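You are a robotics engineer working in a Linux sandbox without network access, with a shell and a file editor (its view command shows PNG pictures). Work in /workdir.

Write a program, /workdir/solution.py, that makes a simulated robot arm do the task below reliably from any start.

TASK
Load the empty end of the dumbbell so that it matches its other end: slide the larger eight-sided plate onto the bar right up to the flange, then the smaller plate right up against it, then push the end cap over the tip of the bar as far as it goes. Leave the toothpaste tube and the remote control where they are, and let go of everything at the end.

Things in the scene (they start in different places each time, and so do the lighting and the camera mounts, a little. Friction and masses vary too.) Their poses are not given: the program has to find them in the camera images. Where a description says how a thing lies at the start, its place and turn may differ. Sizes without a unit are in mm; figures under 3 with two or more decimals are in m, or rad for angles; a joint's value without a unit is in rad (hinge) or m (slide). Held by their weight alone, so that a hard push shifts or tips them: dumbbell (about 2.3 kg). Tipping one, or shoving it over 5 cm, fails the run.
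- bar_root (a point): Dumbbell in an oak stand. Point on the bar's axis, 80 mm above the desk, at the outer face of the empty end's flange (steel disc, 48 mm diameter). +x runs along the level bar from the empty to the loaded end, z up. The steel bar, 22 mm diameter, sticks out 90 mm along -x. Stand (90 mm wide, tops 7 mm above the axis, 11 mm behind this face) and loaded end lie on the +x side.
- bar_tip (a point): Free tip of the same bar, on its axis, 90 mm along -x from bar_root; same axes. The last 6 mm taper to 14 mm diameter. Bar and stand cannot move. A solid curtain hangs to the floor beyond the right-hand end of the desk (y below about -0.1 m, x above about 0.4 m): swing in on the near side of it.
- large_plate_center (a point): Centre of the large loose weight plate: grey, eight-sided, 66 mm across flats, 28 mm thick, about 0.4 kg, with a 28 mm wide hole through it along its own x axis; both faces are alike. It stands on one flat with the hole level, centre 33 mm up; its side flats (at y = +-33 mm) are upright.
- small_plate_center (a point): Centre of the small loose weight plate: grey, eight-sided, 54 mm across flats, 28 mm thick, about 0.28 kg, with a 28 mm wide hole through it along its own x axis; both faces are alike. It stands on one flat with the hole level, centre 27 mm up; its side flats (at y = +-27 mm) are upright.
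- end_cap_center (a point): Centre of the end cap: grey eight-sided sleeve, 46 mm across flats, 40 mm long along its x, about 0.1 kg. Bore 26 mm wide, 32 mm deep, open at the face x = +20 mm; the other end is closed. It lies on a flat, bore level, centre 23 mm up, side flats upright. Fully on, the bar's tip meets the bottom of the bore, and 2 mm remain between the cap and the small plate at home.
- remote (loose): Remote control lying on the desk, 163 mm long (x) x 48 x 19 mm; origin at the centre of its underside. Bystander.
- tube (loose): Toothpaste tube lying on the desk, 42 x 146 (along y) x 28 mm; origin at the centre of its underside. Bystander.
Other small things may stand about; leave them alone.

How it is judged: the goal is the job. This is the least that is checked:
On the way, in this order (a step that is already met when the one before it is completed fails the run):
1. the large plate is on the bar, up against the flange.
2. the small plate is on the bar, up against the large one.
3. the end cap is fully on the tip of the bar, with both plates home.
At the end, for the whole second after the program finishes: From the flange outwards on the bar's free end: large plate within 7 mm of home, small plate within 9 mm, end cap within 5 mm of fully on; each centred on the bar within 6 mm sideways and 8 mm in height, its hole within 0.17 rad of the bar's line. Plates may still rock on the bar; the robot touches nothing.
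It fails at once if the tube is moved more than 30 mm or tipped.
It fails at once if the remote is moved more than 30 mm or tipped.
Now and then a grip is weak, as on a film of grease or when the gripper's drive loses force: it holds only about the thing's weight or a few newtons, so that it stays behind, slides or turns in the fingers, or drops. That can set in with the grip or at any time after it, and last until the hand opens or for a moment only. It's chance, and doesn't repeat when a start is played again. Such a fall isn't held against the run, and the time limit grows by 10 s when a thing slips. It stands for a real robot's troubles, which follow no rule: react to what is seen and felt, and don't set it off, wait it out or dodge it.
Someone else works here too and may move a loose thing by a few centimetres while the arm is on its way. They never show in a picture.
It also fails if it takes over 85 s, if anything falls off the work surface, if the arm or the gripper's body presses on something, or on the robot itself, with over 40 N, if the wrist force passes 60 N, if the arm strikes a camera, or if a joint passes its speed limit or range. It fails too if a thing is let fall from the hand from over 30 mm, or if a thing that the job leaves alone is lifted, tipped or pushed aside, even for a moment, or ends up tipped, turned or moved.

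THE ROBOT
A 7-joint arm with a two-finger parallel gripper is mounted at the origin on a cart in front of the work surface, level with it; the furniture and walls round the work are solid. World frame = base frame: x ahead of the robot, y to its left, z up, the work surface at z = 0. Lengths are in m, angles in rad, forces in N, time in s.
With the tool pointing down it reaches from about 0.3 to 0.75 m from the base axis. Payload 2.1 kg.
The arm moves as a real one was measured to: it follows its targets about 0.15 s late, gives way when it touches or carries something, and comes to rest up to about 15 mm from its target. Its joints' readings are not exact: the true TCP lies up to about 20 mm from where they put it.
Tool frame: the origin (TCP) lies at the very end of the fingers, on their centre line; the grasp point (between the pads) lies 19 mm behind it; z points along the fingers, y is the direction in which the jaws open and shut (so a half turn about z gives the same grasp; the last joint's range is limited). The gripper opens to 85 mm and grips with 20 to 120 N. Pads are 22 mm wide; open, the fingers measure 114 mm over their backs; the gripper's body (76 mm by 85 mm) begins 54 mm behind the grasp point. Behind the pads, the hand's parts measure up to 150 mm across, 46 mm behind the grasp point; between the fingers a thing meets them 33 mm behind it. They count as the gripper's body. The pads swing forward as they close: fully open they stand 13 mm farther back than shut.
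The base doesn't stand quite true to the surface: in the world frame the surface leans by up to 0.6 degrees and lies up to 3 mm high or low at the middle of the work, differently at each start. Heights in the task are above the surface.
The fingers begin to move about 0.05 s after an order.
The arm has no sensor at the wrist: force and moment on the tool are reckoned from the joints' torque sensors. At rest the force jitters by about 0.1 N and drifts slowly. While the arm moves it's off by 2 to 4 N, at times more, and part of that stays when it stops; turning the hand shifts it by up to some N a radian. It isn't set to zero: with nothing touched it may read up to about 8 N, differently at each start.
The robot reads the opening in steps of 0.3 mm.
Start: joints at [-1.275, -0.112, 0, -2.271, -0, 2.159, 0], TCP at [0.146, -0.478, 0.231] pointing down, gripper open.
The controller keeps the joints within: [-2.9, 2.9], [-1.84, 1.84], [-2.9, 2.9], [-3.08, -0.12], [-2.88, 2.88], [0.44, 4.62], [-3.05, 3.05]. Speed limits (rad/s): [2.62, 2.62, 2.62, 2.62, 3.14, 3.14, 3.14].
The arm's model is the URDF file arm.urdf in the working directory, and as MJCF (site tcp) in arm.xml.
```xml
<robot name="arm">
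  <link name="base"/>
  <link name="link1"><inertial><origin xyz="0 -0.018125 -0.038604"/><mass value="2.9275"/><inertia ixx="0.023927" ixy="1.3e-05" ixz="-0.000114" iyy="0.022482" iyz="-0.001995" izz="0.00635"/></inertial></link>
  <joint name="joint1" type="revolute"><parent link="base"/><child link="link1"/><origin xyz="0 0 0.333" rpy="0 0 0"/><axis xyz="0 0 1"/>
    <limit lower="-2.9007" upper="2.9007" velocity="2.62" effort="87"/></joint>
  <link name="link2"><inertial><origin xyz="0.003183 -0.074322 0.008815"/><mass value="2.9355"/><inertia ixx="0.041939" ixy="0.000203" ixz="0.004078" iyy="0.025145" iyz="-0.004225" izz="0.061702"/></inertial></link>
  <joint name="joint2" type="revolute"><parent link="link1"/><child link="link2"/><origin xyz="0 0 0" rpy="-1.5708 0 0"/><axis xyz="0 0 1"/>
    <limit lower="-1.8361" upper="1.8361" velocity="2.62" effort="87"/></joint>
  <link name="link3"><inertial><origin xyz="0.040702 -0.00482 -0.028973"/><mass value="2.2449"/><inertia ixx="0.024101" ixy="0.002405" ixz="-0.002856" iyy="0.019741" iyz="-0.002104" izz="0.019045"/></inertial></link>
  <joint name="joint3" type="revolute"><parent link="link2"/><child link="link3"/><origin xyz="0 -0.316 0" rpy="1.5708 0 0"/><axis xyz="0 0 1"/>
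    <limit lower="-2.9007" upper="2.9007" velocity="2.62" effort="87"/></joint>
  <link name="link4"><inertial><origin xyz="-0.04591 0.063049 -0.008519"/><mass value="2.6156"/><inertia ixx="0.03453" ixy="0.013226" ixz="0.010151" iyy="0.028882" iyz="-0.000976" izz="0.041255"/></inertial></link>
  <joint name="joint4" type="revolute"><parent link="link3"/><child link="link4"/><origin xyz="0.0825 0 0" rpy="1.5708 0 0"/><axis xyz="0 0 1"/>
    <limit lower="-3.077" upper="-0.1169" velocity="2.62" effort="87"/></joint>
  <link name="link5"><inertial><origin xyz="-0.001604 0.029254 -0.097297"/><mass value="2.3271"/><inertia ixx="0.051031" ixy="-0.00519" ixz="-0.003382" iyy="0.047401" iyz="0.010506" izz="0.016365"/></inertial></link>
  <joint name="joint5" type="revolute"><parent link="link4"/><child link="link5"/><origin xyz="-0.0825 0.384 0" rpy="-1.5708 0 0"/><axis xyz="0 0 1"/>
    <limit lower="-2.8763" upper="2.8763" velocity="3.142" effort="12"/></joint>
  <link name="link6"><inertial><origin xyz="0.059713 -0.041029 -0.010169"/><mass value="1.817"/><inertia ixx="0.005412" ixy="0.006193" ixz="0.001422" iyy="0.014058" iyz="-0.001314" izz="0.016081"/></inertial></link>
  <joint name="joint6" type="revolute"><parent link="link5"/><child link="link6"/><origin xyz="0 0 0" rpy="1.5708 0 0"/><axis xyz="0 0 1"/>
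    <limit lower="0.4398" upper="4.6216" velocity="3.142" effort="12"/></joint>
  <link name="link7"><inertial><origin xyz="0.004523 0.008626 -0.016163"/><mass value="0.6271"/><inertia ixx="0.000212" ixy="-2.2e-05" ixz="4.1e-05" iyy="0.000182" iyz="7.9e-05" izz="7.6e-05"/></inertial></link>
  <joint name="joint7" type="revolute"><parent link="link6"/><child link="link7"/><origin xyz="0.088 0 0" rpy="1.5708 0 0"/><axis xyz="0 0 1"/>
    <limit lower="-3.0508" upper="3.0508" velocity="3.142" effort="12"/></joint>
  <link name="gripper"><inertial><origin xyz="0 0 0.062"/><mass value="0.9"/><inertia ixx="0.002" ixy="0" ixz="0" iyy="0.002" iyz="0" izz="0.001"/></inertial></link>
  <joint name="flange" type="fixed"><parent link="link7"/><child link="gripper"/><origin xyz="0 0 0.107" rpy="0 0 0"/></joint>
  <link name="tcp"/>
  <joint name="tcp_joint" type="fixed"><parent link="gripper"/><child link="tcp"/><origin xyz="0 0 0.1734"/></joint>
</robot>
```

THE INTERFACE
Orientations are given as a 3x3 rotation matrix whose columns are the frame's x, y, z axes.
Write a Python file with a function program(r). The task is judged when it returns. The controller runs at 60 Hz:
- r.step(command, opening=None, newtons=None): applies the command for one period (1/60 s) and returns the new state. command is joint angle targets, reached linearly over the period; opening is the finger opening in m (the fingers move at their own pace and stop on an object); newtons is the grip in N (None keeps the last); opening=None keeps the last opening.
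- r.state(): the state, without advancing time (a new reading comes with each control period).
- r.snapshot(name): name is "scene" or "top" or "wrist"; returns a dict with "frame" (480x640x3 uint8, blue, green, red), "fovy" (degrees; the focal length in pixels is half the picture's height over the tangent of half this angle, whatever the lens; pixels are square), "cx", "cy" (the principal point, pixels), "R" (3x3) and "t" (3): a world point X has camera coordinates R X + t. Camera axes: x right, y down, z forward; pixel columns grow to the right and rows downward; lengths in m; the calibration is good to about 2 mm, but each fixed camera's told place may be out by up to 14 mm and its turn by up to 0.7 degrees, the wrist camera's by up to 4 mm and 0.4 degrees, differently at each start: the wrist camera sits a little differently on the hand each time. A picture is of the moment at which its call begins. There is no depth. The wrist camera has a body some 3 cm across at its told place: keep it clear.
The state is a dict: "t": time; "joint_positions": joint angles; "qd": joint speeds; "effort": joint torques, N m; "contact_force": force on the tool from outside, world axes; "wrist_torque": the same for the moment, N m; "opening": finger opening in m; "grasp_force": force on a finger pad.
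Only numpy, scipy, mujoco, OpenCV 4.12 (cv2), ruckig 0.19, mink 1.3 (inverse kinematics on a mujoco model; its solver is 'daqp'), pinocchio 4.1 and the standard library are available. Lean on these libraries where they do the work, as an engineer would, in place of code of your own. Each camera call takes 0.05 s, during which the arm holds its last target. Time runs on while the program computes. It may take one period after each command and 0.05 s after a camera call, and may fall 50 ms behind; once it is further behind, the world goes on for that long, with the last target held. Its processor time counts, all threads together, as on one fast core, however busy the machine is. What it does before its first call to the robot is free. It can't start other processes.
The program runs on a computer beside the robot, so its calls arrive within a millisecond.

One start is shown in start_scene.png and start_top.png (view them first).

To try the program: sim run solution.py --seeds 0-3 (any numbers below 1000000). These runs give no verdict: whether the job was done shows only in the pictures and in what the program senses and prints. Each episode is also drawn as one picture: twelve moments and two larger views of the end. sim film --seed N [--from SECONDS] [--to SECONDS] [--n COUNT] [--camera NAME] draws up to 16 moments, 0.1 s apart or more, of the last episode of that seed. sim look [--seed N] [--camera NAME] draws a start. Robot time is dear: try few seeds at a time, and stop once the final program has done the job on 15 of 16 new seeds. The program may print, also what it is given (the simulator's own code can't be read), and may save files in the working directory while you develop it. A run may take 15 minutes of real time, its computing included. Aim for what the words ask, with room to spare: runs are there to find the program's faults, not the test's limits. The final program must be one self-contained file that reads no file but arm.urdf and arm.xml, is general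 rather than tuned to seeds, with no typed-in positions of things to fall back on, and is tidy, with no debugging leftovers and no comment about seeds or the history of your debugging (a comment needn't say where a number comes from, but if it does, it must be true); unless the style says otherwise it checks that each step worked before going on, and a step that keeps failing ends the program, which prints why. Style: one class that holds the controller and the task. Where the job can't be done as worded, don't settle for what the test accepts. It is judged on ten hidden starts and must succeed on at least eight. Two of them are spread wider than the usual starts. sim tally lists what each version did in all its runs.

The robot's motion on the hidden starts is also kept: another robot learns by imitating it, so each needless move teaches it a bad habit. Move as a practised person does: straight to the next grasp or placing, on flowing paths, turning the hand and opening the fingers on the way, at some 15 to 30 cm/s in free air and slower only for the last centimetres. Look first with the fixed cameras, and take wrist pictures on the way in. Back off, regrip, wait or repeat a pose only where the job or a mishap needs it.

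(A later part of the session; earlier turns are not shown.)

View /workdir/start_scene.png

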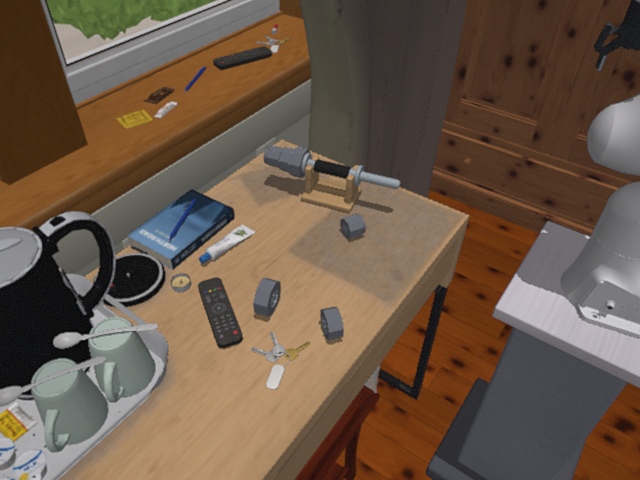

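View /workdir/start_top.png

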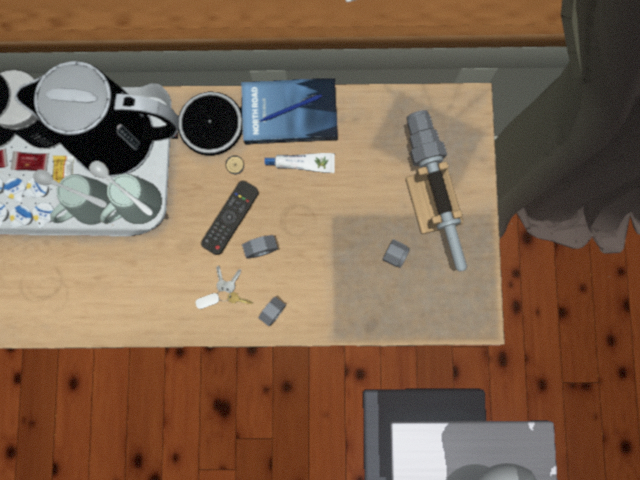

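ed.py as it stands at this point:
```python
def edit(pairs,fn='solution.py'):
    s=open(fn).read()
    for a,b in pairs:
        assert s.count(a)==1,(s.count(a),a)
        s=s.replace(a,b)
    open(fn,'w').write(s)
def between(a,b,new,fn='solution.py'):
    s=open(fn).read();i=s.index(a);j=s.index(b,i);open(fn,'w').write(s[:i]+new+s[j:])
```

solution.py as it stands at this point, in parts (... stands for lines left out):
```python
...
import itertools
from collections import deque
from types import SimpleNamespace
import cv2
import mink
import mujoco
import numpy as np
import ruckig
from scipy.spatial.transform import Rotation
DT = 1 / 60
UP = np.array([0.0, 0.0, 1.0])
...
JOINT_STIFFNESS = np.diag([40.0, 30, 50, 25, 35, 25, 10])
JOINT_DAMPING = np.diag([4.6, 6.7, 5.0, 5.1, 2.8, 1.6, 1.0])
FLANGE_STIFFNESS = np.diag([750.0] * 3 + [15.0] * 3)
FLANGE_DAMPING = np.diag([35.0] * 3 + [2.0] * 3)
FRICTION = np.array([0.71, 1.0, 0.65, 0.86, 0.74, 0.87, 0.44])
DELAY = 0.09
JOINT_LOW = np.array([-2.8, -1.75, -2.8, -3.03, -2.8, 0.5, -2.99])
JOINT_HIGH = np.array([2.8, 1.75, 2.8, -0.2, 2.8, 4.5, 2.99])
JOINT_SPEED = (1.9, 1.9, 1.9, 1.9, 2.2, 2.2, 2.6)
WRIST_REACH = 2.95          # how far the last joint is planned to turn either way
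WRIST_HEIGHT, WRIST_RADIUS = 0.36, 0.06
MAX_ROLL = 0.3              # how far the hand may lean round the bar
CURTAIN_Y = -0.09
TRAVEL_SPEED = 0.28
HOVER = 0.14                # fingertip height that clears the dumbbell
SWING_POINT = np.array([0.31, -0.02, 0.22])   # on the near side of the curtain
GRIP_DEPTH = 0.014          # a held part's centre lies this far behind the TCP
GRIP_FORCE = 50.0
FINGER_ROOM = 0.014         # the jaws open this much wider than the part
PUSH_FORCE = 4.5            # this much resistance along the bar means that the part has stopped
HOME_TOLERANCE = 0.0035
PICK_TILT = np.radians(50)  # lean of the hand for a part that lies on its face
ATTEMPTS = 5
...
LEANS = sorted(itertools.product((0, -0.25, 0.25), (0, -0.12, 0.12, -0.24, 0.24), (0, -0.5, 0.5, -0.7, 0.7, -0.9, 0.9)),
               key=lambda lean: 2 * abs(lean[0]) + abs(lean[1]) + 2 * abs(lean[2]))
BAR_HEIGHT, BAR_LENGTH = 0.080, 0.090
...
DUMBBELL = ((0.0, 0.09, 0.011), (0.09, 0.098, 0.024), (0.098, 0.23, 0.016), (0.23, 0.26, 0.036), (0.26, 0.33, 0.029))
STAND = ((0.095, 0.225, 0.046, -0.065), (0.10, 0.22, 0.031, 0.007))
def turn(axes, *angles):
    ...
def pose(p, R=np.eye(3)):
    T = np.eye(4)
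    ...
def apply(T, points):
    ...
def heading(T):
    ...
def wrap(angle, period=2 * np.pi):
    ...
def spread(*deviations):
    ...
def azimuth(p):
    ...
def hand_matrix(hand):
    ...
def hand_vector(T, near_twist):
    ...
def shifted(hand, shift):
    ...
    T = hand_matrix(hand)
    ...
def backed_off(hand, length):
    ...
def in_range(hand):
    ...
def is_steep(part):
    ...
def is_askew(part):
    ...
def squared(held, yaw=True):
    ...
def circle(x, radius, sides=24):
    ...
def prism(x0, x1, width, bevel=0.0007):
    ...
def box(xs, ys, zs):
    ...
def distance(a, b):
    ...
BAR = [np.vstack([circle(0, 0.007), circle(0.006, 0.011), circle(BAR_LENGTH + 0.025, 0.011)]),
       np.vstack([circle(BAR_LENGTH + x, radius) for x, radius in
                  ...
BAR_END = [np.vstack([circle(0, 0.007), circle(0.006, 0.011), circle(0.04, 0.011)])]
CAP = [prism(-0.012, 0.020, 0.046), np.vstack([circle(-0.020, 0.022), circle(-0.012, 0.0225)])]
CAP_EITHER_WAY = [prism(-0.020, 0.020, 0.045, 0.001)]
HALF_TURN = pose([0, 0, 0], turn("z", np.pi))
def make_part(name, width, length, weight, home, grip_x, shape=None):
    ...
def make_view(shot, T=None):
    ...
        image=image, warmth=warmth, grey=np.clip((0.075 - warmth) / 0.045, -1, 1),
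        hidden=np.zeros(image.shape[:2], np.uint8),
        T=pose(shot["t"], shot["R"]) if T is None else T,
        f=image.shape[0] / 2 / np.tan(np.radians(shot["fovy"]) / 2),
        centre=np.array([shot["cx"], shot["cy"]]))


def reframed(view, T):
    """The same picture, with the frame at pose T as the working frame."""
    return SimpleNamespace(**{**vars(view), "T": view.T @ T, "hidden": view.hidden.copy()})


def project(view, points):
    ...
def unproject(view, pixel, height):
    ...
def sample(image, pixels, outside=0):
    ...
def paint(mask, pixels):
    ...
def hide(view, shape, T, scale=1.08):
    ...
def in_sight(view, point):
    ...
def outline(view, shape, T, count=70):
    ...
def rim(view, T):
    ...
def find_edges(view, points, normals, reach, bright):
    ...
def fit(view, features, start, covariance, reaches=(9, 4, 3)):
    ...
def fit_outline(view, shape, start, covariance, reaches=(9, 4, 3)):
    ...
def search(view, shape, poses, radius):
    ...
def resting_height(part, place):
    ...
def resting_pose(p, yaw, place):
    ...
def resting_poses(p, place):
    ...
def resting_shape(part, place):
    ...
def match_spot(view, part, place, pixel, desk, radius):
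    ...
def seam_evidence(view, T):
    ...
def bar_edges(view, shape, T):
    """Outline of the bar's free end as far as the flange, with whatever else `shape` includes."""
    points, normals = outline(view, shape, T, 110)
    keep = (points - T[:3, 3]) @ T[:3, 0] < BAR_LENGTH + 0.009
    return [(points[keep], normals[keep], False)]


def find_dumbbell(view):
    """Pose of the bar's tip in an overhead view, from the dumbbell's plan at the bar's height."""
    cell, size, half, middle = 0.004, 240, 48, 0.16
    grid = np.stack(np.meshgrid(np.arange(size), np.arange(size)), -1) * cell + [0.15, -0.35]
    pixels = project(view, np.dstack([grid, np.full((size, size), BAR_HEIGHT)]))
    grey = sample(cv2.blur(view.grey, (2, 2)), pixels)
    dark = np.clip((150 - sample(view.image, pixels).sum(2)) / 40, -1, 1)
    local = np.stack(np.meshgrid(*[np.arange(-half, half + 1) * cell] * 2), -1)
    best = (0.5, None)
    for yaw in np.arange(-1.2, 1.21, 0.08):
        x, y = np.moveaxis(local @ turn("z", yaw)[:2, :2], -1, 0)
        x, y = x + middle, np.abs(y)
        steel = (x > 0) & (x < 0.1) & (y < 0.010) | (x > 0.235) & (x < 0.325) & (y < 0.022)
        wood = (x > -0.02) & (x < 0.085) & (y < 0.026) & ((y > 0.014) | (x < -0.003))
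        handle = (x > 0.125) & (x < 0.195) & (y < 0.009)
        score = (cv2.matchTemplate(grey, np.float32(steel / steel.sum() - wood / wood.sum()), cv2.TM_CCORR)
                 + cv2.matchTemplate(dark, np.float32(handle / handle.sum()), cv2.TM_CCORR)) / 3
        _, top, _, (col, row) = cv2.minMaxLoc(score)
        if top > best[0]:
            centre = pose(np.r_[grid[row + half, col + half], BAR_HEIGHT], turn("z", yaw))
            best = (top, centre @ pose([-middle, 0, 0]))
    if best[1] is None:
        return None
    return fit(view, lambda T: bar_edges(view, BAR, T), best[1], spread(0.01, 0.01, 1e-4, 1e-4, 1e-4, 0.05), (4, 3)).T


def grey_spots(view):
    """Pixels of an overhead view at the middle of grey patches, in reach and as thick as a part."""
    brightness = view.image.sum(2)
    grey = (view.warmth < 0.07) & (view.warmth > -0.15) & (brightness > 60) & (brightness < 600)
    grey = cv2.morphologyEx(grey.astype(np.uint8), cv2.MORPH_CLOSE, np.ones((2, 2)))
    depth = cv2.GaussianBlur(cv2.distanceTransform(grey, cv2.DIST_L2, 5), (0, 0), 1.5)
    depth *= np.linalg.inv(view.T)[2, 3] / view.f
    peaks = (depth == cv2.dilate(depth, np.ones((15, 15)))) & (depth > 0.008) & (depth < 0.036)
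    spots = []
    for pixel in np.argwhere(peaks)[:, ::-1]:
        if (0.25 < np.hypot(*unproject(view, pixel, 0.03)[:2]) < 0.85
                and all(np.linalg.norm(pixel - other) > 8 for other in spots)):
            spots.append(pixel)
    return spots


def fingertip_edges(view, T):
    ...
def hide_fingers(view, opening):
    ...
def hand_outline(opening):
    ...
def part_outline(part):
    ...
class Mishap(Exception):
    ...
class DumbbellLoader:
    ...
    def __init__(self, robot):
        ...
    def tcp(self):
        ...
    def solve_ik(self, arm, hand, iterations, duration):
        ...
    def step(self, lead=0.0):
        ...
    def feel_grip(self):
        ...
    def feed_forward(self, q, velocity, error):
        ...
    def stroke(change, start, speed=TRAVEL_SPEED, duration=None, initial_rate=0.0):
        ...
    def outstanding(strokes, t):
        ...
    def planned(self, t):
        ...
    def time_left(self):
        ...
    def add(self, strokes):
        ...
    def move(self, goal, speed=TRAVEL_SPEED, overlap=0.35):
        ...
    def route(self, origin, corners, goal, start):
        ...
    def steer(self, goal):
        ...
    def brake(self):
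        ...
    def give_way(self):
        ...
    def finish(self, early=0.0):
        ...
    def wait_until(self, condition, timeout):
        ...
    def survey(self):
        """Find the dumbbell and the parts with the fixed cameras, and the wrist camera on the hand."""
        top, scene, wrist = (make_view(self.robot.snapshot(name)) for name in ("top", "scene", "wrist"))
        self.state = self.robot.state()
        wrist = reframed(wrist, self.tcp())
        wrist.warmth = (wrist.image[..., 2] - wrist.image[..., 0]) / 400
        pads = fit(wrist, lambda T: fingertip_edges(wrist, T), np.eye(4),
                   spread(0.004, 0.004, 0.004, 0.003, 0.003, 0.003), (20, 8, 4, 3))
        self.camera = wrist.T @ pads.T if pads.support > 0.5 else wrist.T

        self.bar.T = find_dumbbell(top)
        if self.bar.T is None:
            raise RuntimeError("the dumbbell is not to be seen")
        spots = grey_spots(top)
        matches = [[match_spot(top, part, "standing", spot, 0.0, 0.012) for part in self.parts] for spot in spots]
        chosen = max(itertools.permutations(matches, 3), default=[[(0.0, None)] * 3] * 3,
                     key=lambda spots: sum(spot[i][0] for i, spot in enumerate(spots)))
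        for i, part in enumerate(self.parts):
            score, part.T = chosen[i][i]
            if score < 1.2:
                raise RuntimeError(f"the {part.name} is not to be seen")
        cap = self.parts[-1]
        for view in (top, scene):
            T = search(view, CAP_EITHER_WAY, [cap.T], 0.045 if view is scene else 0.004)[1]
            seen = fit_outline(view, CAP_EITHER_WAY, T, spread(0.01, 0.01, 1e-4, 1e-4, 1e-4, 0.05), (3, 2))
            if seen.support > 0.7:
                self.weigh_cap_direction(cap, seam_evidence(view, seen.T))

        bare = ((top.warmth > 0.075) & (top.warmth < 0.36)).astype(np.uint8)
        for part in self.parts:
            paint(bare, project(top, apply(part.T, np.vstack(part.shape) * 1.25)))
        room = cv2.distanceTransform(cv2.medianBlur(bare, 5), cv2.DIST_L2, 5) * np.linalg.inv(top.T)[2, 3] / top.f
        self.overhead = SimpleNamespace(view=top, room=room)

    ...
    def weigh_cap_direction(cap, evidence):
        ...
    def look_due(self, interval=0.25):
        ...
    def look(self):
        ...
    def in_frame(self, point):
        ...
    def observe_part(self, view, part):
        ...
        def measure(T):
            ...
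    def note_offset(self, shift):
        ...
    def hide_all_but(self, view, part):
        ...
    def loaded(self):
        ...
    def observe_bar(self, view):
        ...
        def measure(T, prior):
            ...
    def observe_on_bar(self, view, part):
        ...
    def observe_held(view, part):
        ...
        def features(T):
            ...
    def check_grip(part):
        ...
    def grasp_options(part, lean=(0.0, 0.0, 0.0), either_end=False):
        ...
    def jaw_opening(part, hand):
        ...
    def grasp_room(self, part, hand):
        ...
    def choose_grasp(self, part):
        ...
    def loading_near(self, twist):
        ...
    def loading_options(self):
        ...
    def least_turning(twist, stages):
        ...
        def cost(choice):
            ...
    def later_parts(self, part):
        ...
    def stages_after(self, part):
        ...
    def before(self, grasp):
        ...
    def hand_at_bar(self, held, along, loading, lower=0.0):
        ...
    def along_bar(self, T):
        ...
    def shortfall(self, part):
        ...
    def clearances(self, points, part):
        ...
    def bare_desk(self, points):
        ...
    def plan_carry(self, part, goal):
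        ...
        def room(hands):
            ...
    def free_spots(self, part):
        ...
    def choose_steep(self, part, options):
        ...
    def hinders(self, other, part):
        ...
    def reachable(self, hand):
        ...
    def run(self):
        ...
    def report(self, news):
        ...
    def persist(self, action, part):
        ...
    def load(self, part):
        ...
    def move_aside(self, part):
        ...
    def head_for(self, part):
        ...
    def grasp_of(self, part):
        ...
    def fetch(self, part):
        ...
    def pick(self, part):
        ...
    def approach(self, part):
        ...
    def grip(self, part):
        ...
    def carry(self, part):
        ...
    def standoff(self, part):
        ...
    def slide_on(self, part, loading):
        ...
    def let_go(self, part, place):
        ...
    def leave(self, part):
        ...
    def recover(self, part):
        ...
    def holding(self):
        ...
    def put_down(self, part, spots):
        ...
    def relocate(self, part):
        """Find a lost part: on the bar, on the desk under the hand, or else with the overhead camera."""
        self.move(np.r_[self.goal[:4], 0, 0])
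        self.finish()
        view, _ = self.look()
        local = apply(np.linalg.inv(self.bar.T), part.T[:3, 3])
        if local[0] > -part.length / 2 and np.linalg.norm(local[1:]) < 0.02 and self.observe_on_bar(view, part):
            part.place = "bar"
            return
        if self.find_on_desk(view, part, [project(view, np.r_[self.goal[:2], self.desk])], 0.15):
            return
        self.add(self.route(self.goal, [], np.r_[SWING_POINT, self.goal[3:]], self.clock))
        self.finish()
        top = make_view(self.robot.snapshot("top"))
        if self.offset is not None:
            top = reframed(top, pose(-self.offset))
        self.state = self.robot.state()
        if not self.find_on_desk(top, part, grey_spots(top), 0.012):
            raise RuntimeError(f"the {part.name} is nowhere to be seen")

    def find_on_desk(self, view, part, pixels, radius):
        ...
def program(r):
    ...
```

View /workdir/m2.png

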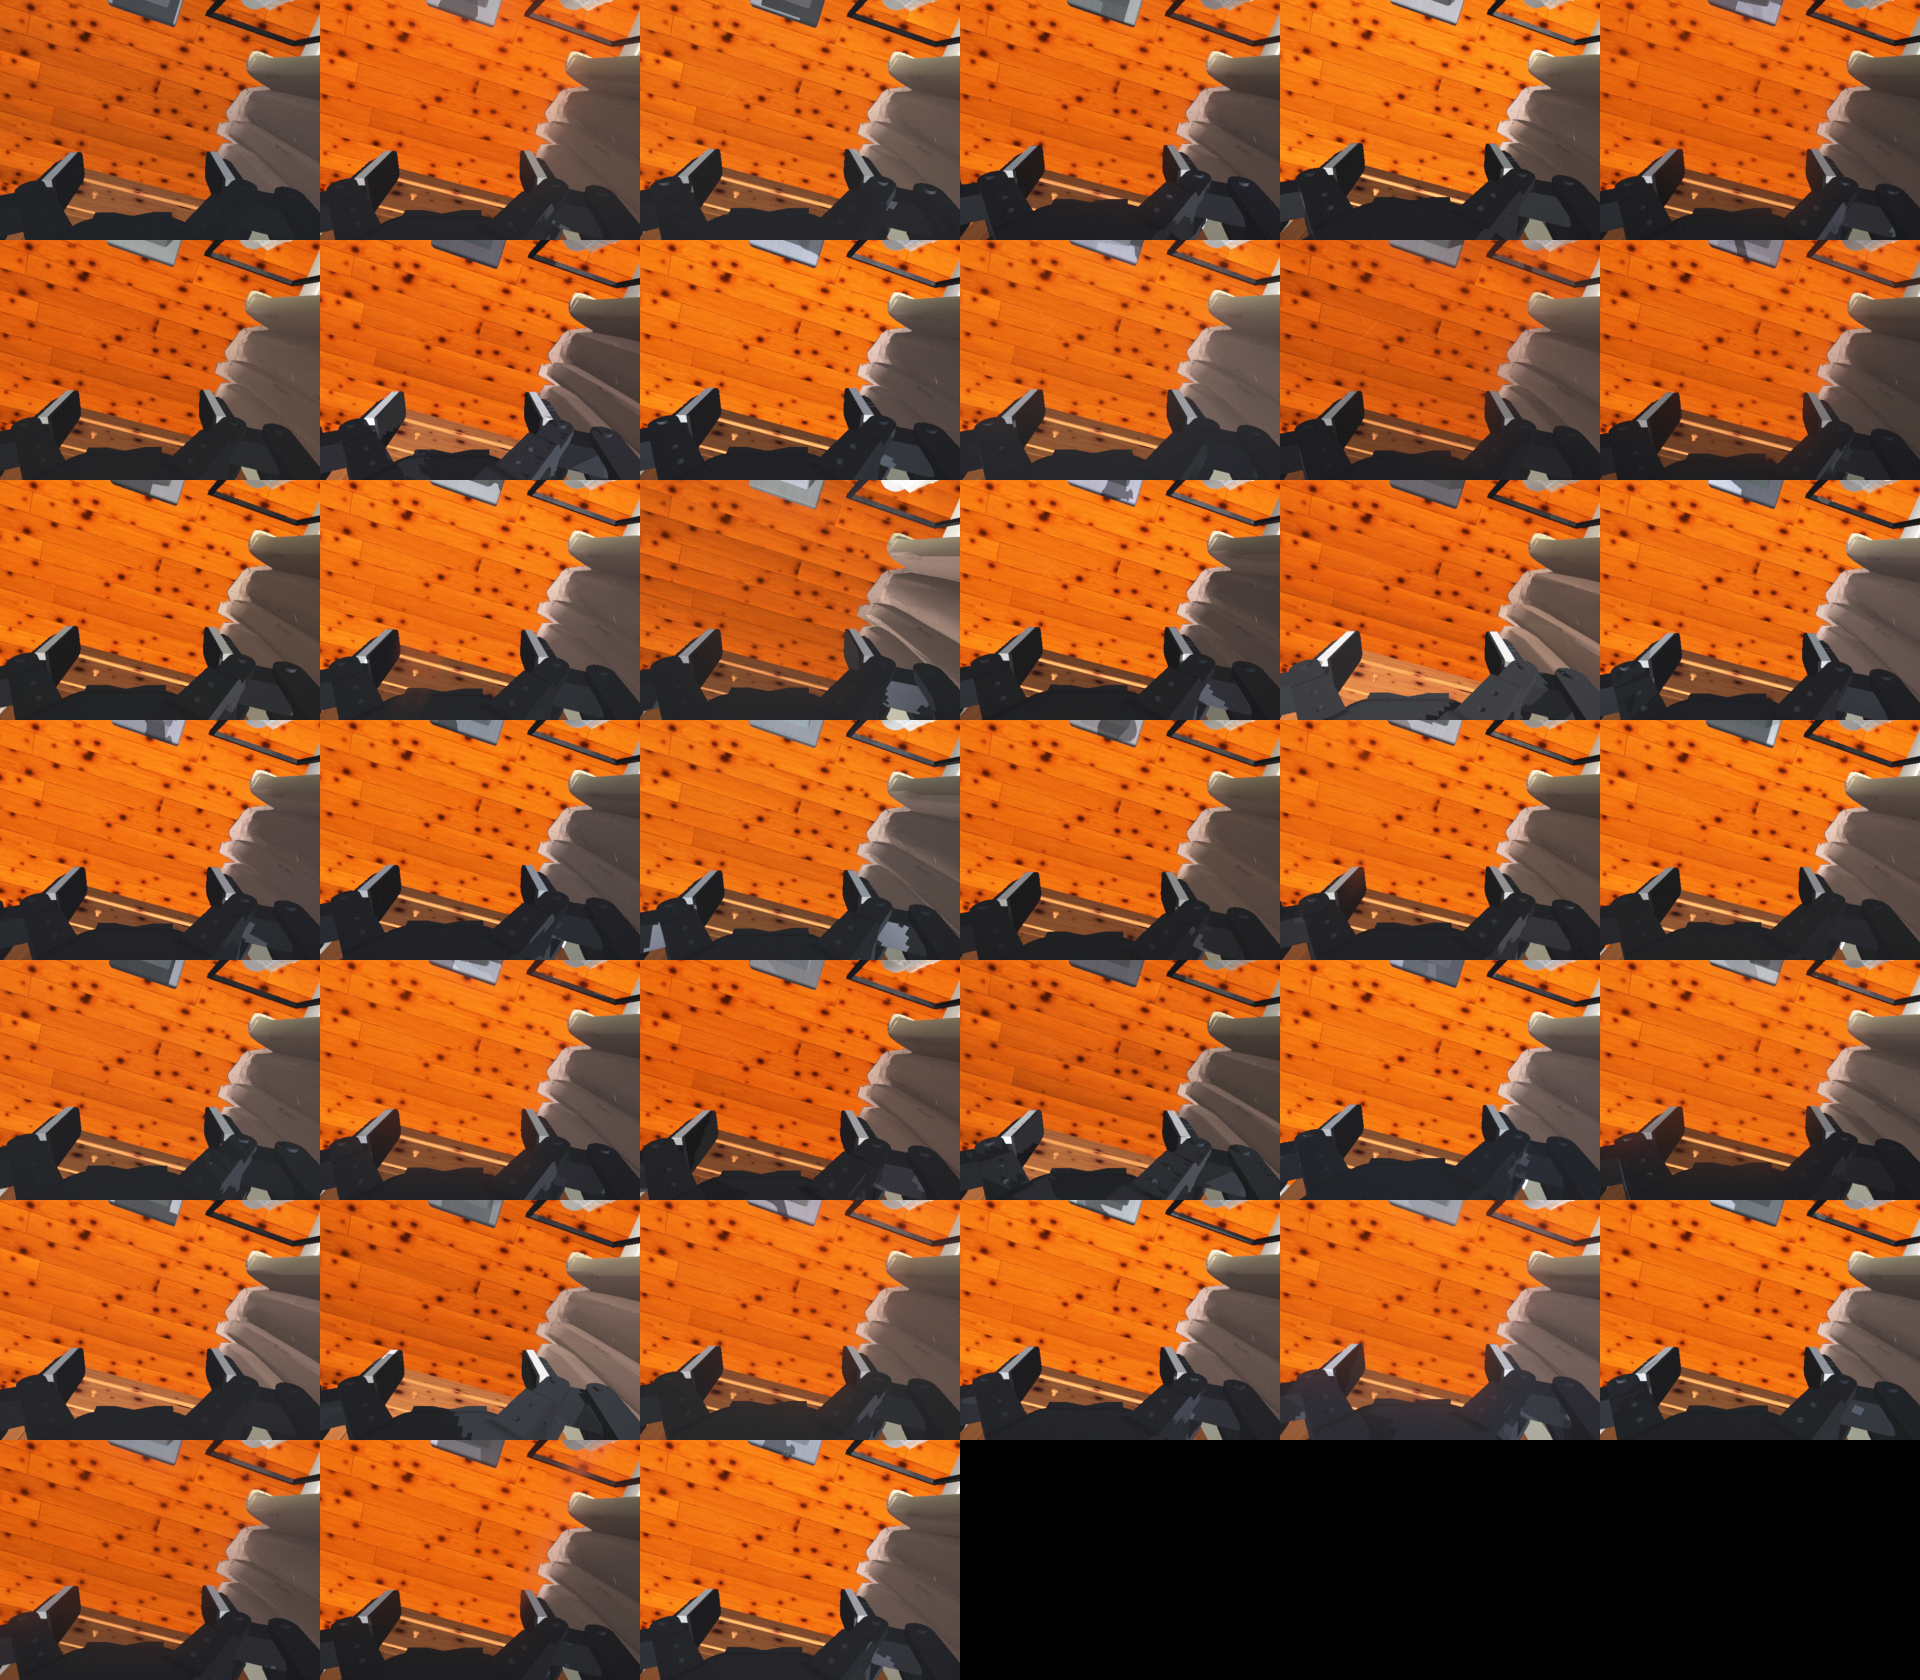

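```bash
cd /workdir && python - <<'E'
from ed import *
between("def find_dumbbell(view)","def grey_spots",'''def find_dumbbell(view):
    """Pose of the bar's tip in an overhead view, from the dumbbell's plan at the bar's height. None if unseen."""
    cell, size, half, middle = 0.004, 240, 48, 0.16
    grid = np.stack(np.meshgrid(np.arange(size), np.arange(size)), -1) * cell + [0.15, -0.35]
    pixels = project(view, np.dstack([grid, np.full((size, size), BAR_HEIGHT)]))
    grey = sample(cv2.blur(view.grey, (2, 2)), pixels)
    level = np.log(sample(view.image, pixels).sum(2) + 30)
    local = np.stack(np.meshgrid(*[np.arange(-half, half + 1) * cell] * 2), -1)

    def contrast(image, high, low):
        return cv2.matchTemplate(image, np.float32(high / high.sum() - low / low.sum()), cv2.TM_CCORR)

    candidates = []
    for yaw in np.arange(-1.2, 1.21, 0.08):
        x, y = np.moveaxis(local @ turn("z", yaw)[:2, :2], -1, 0)
        x, y = x + middle, np.abs(y)
        bar, plates = (x > 0) & (x < 0.1) & (y < 0.009), (x > 0.235) & (x < 0.325) & (y < 0.022)
        desk = (x > -0.02) & (x < 0.085) & (y < 0.026) & ((y > 0.014) | (x < -0.003))
        handle = (x > 0.125) & (x < 0.195) & (y < 0.009)
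        stand = (x > 0.115) & (x < 0.205) & (y > 0.018) & (y < 0.03)
        score = (contrast(grey, bar, desk) + contrast(grey, plates, stand) / 2
                 + np.minimum(contrast(level, bar, handle), 0.8) + np.minimum(contrast(level, stand, handle), 0.8)) / 4.6
        _, top, _, (col, row) = cv2.minMaxLoc(score)
        centre = pose(np.r_[grid[row + half, col + half], BAR_HEIGHT], turn("z", yaw))
        candidates.append((top, centre @ pose([-middle, 0, 0])))
    best = (1.0, None)
    for score, T in sorted(candidates, key=lambda candidate: -candidate[0])[:3]:
        seen = fit(view, lambda T: bar_edges(view, BAR, T), T, spread(0.01, 0.01, 1e-4, 1e-4, 1e-4, 0.05), (4, 3))
        if score + seen.support > best[0]:
            best = (score + seen.support, seen.T)
    global DBG;DBG=(round(best[0],2),round(max(c[0] for c in candidates),2),round(max([c[0] for c in candidates if best[1] is None or np.linalg.norm(c[1][:3,3]-best[1][:3,3])>.06]),2)) #DBG
    return best[1]


''')
edit([('''def reframed(view, T):''','''def clear_view(shot):
    """A fixed camera's picture prepared for measuring, without the haze that may lie over it."""
    haze = np.percentile(cv2.blur(shot["frame"], (3, 3))[::4, ::4], 1, axis=(0, 1)) - 7
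    return make_view({**shot, "frame": np.maximum(shot["frame"] - np.float32(haze), 0)})


def reframed(view, T):'''),
("""        top, scene, wrist = (make_view(self.robot.snapshot(name)) for name in ("top", "scene", "wrist"))
""","""        top, scene = (clear_view(self.robot.snapshot(name)) for name in ("top", "scene"))
        wrist = make_view(self.robot.snapshot("wrist"))
"""),
("""top = make_view(self.robot.snapshot("top"))""","""top = clear_view(self.robot.snapshot("top"))"""),
])
E
python t25.py
```

View /workdir/m2.png

```text
0 black 29 wood 498 0.2 bar (np.float64(1.96), 1.0, 0.44) ['1.90/1.43', '1.83/1.61', '1.79/1.28'] ev 0.06 
1 black 24 wood 499 0.23 bar (np.float64(1.97), 0.97, 0.45) ['1.87/1.35', '1.86/1.57', '1.90/1.20'] ev 0.09 
2 black 23 wood 533 0.21 bar (np.float64(1.97), 0.97, 0.46) ['1.85/1.19', '1.90/1.57', '1.86/1.14'] ev 0.07 
3 black 28 wood 507 0.2 bar (np.float64(1.99), 0.99, 0.46) ['1.84/1.38', '1.84/1.38', '1.92/1.19'] ev 0.11 
4 black 16 wood 534 0.18 bar (np.float64(1.98), 0.98, 0.5) ['1.89/1.29', '1.87/1.58', '1.81/1.18'] ev 0.14 
5 black 16 wood 526 0.19 bar (np.float64(1.97), 0.97, 0.59) ['1.85/1.44', '1.84/1.57', '1.69/1.02'] ev 0.17 
6 black 36 wood 478 0.18 bar (np.float64(1.98), 0.98, 0.43) ['1.87/1.42', '1.88/1.60', '1.83/1.00'] ev 0.02 
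7 black 14 wood 479 0.21 bar (np.float64(1.98), 0.98, 0.45) ['1.87/1.25', '1.88/1.54', '1.84/1.25'] ev 0.23 
8 black 18 wood 538 0.2 bar (np.float64(1.99), 0.99, 0.5) ['1.87/1.37', '1.91/1.58', '1.80/1.06'] ev 0.14 
9 black 15 wood 526 0.21 bar (np.float64(1.99), 0.99, 0.5) ['1.87/1.42', '1.88/1.52', '1.88/1.02'] ev 0.13 
10 black 81 wood 529 0.21 bar (np.float64(1.98), 0.98, 0.47) ['1.91/1.39', '1.92/1.64', '1.81/1.25'] ev 0.05 
11 black 21 wood 484 0.21 bar (np.float64(1.99), 0.99, 0.55) ['1.88/1.44', '1.88/1.59', '1.77/1.14'] ev 0.04 
12 black 20 wood 533 0.2 bar (np.float64(1.97), 0.97, 0.46) ['1.78/1.28', '1.81/1.46', '1.89/1.17'] ev 0.08 
13 black 100 wood 503 0.2 bar (np.float64(1.88), 0.89, 0.52) ['1.60/1.35', '1.90/1.21', '1.83/1.34'] ev 0.09 
14 black 29 wood 508 0.21 bar (np.float64(1.98), 0.98, 0.52) ['1.85/1.37', '1.90/1.58', '1.90/1.05'] ev 0.10 
15 black 75 wood 534 0.18 bar (np.float64(1.94), 0.94, 0.5) ['1.90/1.44', '1.82/1.58', '1.84/1.34'] ev 0.23 
16 black 17 wood 544 0.2 bar (np.float64(1.96), 0.98, 0.47) ['1.89/1.43', '1.88/1.60', '1.79/1.20'] ev 0.18 
17 black 73 wood 452 0.24 bar (np.float64(1.98), 0.98, 0.53) ['1.88/1.43', '1.87/1.60', '1.78/1.27'] ev 0.12 
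18 black 23 wood 482 0.21 bar (np.float64(1.97), 0.97, 0.42) ['1.85/1.24', '1.86/1.55', '1.88/1.08'] ev 0.07 
19 black 83 wood 488 0.21 bar (np.float64(1.83), 0.83, 0.5) ['1.84/1.42', '1.89/1.54', '1.77/1.05'] ev 0.13 
20 black 40 wood 483 0.2 bar (np.float64(1.97), 0.97, 0.5) ['1.88/1.28', '1.85/1.61', '1.90/1.28'] ev 0.03 
21 black 71 wood 511 0.2 bar (np.float64(1.89), 0.91, 0.59) ['1.82/1.49', '1.88/1.47', '1.80/1.33'] ev 0.15 
22 black 19 wood 545 0.19 bar (np.float64(1.98), 0.98, 0.51) ['1.90/1.50', '1.89/1.58', '1.89/1.01'] ev 0.06 
23 black 21 wood 455 0.22 bar (np.float64(1.97), 0.97, 0.53) ['1.88/1.43', '1.81/1.50', '1.86/1.04'] ev 0.21 
24 black 10 wood 493 0.15 bar (np.float64(1.97), 0.97, 0.47) ['1.87/1.40', '1.84/1.56', '1.80/1.20'] ev 0.08 
25 black 74 wood 537 0.21 bar (np.float64(1.99), 0.99, 0.49) ['1.81/1.32', '1.87/1.59', '1.76/1.03'] ev 0.11 
26 black 29 wood 500 0.19 bar (np.float64(1.96), 0.96, 0.44) ['1.85/1.41', '1.76/1.57', '1.89/1.09'] ev 0.07 
27 black 18 wood 492 0.21 bar (np.float64(1.98), 0.98, 0.5) ['1.85/1.40', '1.84/1.46', '1.94/1.12'] ev 0.08 
28 black 19 wood 521 0.19 bar (np.float64(1.98), 0.98, 0.49) ['1.81/1.46', '1.88/1.42', '1.75/1.30'] ev 0.12 
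29 black 24 wood 493 0.22 bar (np.float64(1.97), 0.97, 0.44) ['1.88/1.30', '1.85/1.60', '1.89/1.09'] ev 0.15 
30 black 72 wood 476 0.2 bar (np.float64(1.91), 0.91, 0.57) ['1.57/1.34', '1.91/1.00', '1.83/1.28'] ev 0.16 
31 black 18 wood 543 0.21 bar (np.float64(1.98), 0.98, 0.47) ['1.88/1.18', '1.86/1.54', '1.85/1.25'] ev 0.24 
32 black 11 wood 484 0.15 bar (np.float64(1.95), 0.95, 0.51) ['1.87/1.26', '1.85/1.48', '1.84/1.22'] ev 0.20 
33 black 18 wood 525 0.18 bar (np.float64(1.96), 0.96, 0.48) ['1.83/1.49', '1.90/1.38', '1.86/1.37'] ev 0.18 
34 black 88 wood 525 0.22 bar (np.float64(1.95), 0.95, 0.55) ['1.90/1.42', '1.83/1.62', '1.78/1.16'] ev 0.10 
35 black 92 wood 494 0.21 bar (np.float64(1.88), 0.88, 0.53) ['1.59/1.44', '1.85/1.15', '1.85/1.32'] ev 0.20 
36 black 25 wood 508 0.21 bar (np.float64(1.99), 0.99, 0.45) ['1.78/1.46', '1.87/1.43', '1.71/1.03'] ev 0.15 
37 black 14 wood 483 0.21 bar (np.float64(1.99), 0.99, 0.42) ['1.91/1.42', '1.85/1.59', '1.78/1.20'] ev 0.08 
38 black 41 wood 473 0.2 bar (np.float64(1.97), 0.99, 0.48) ['1.84/1.29', '1.86/1.54', '1.85/1.03'] ev 0.09 
39 black 21 wood 547 0.2 bar (np.float64(1.98), 0.98, 0.44) ['1.86/1.31', '1.86/1.58', '1.82/1.11'] ev 0.14 
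40 black 20 wood 505 0.2 bar (np.float64(1.97), 0.97, 0.49) ['1.87/1.40', '1.87/1.58', '1.76/1.02'] ev 0.03 
41 black 65 wood 483 0.21 bar (np.float64(2.0), 1.0, 0.51) ['1.83/1.45', '1.91/1.60', '1.85/1.31'] ev 0.04 
42 black 75 wood 501 0.19 bar (np.float64(1.87), 0.87, 0.55) ['1.68/1.45', '1.84/1.38', '1.35/1.28'] ev 0.01 
43 black 21 wood 532 0.23 bar (np.float64(1.97), 0.97, 0.42) ['1.87/1.44', '1.87/1.54', '1.85/1.03'] ev 0.18 
44 black 21 wood 491 0.22 bar (np.float64(1.98), 0.98, 0.62) ['1.87/1.44', '1.89/1.53', '1.92/1.05'] ev 0.07 
45 black 21 wood 453 0.21 bar (np.float64(1.99), 0.99, 0.49) ['1.89/1.41', '1.84/1.48', '1.90/1.05'] ev 0.09 
46 black 15 wood 494 0.21 bar (np.float64(1.98), 0.98, 0.48) ['1.86/1.41', '1.89/1.53', '1.72/1.07'] ev 0.10 
47 black 17 wood 468 0.2 bar (np.float64(1.97), 0.97, 0.44) ['1.85/1.26', '1.88/1.52', '1.84/1.01'] ev 0.06 
48 black 21 wood 514 0.23 bar (np.float64(1.97), 0.97, 0.51) ['1.89/1.35', '1.85/1.57', '1.75/1.01'] ev 0.10 
49 black 68 wood 443 0.19 bar (np.float64(1.85), 0.85, 0.55) ['1.84/1.24', '1.06/1.60'] ev 0.00 the small plate is not to be seen
50 black 26 wood 508 0.21 bar (np.float64(1.98), 0.98, 0.51) ['1.85/1.43', '1.88/1.54', '1.92/1.17'] ev 0.16 
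51 black 15 wood 510 0.2 bar (np.float64(1.97), 0.97, 0.5) ['1.89/1.42', '1.89/1.63', '1.91/1.13'] ev 0.07 
52 black 34 wood 544 0.21 bar (np.float64(2.0), 1.0, 0.53) ['1.84/1.41', '1.88/1.56', '1.81/1.17'] ev -0.00 
53 black 22 wood 476 0.21 bar (np.float64(1.98), 0.98, 0.46) ['1.89/1.47', '1.88/1.64', '1.90/1.27'] ev 0.12 
54 black 51 wood 519 0.2 bar (np.float64(1.98), 0.98, 0.49) ['1.70/1.40', '1.79/1.35', '1.91/1.07'] ev 0.13 
55 black 12 wood 463 0.21 bar (np.float64(1.99), 0.99, 0.46) ['1.85/1.45', '1.86/1.55', '1.75/1.17'] ev 0.09 
56 black 26 wood 518 0.2 bar (np.float64(1.98), 0.98, 0.53) ['1.86/1.39', '1.87/1.55', '1.87/1.28'] ev 0.14 
57 black 14 wood 458 0.2 bar (np.float64(1.97), 0.97, 0.48) ['1.87/1.37', '1.86/1.57', '1.77/0.96'] ev 0.11 
58 black 90 wood 447 0.2 bar (np.float64(1.84), 0.84, 0.53) ['1.86/1.38', '1.81/1.56', '1.89/1.33'] ev 0.08 
59 black 80 wood 533 0.2 bar (np.float64(1.83), 0.86, 0.57) ['1.85/0.49', '0.91/1.55'] ev 0.00 the small plate is not to be seen
60 black 87 wood 477 0.21 bar (np.float64(1.79), 0.79, 0.56) ['1.59/1.48', '1.91/1.34', '1.81/1.31'] ev 0.10 
61 black 18 wood 537 0.19 bar (np.float64(1.94), 0.94, 0.47) ['1.74/1.38', '1.88/1.45', '1.77/1.28'] ev 0.18 
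62 black 14 wood 496 0.18 bar (np.float64(1.97), 0.97, 0.47) ['1.88/1.27', '1.89/1.59', '1.91/1.14'] ev 0.06 
63 black 81 wood 454 0.21 bar (np.float64(1.92), 0.92, 0.49) ['1.88/1.47', '1.81/1.57', '1.63/1.36'] ev 0.15 
100 black 88 wood 547 0.21 bar (np.float64(1.99), 0.99, 0.56) ['1.89/1.40', '1.84/1.42', '1.74/1.25'] ev 0.01
```

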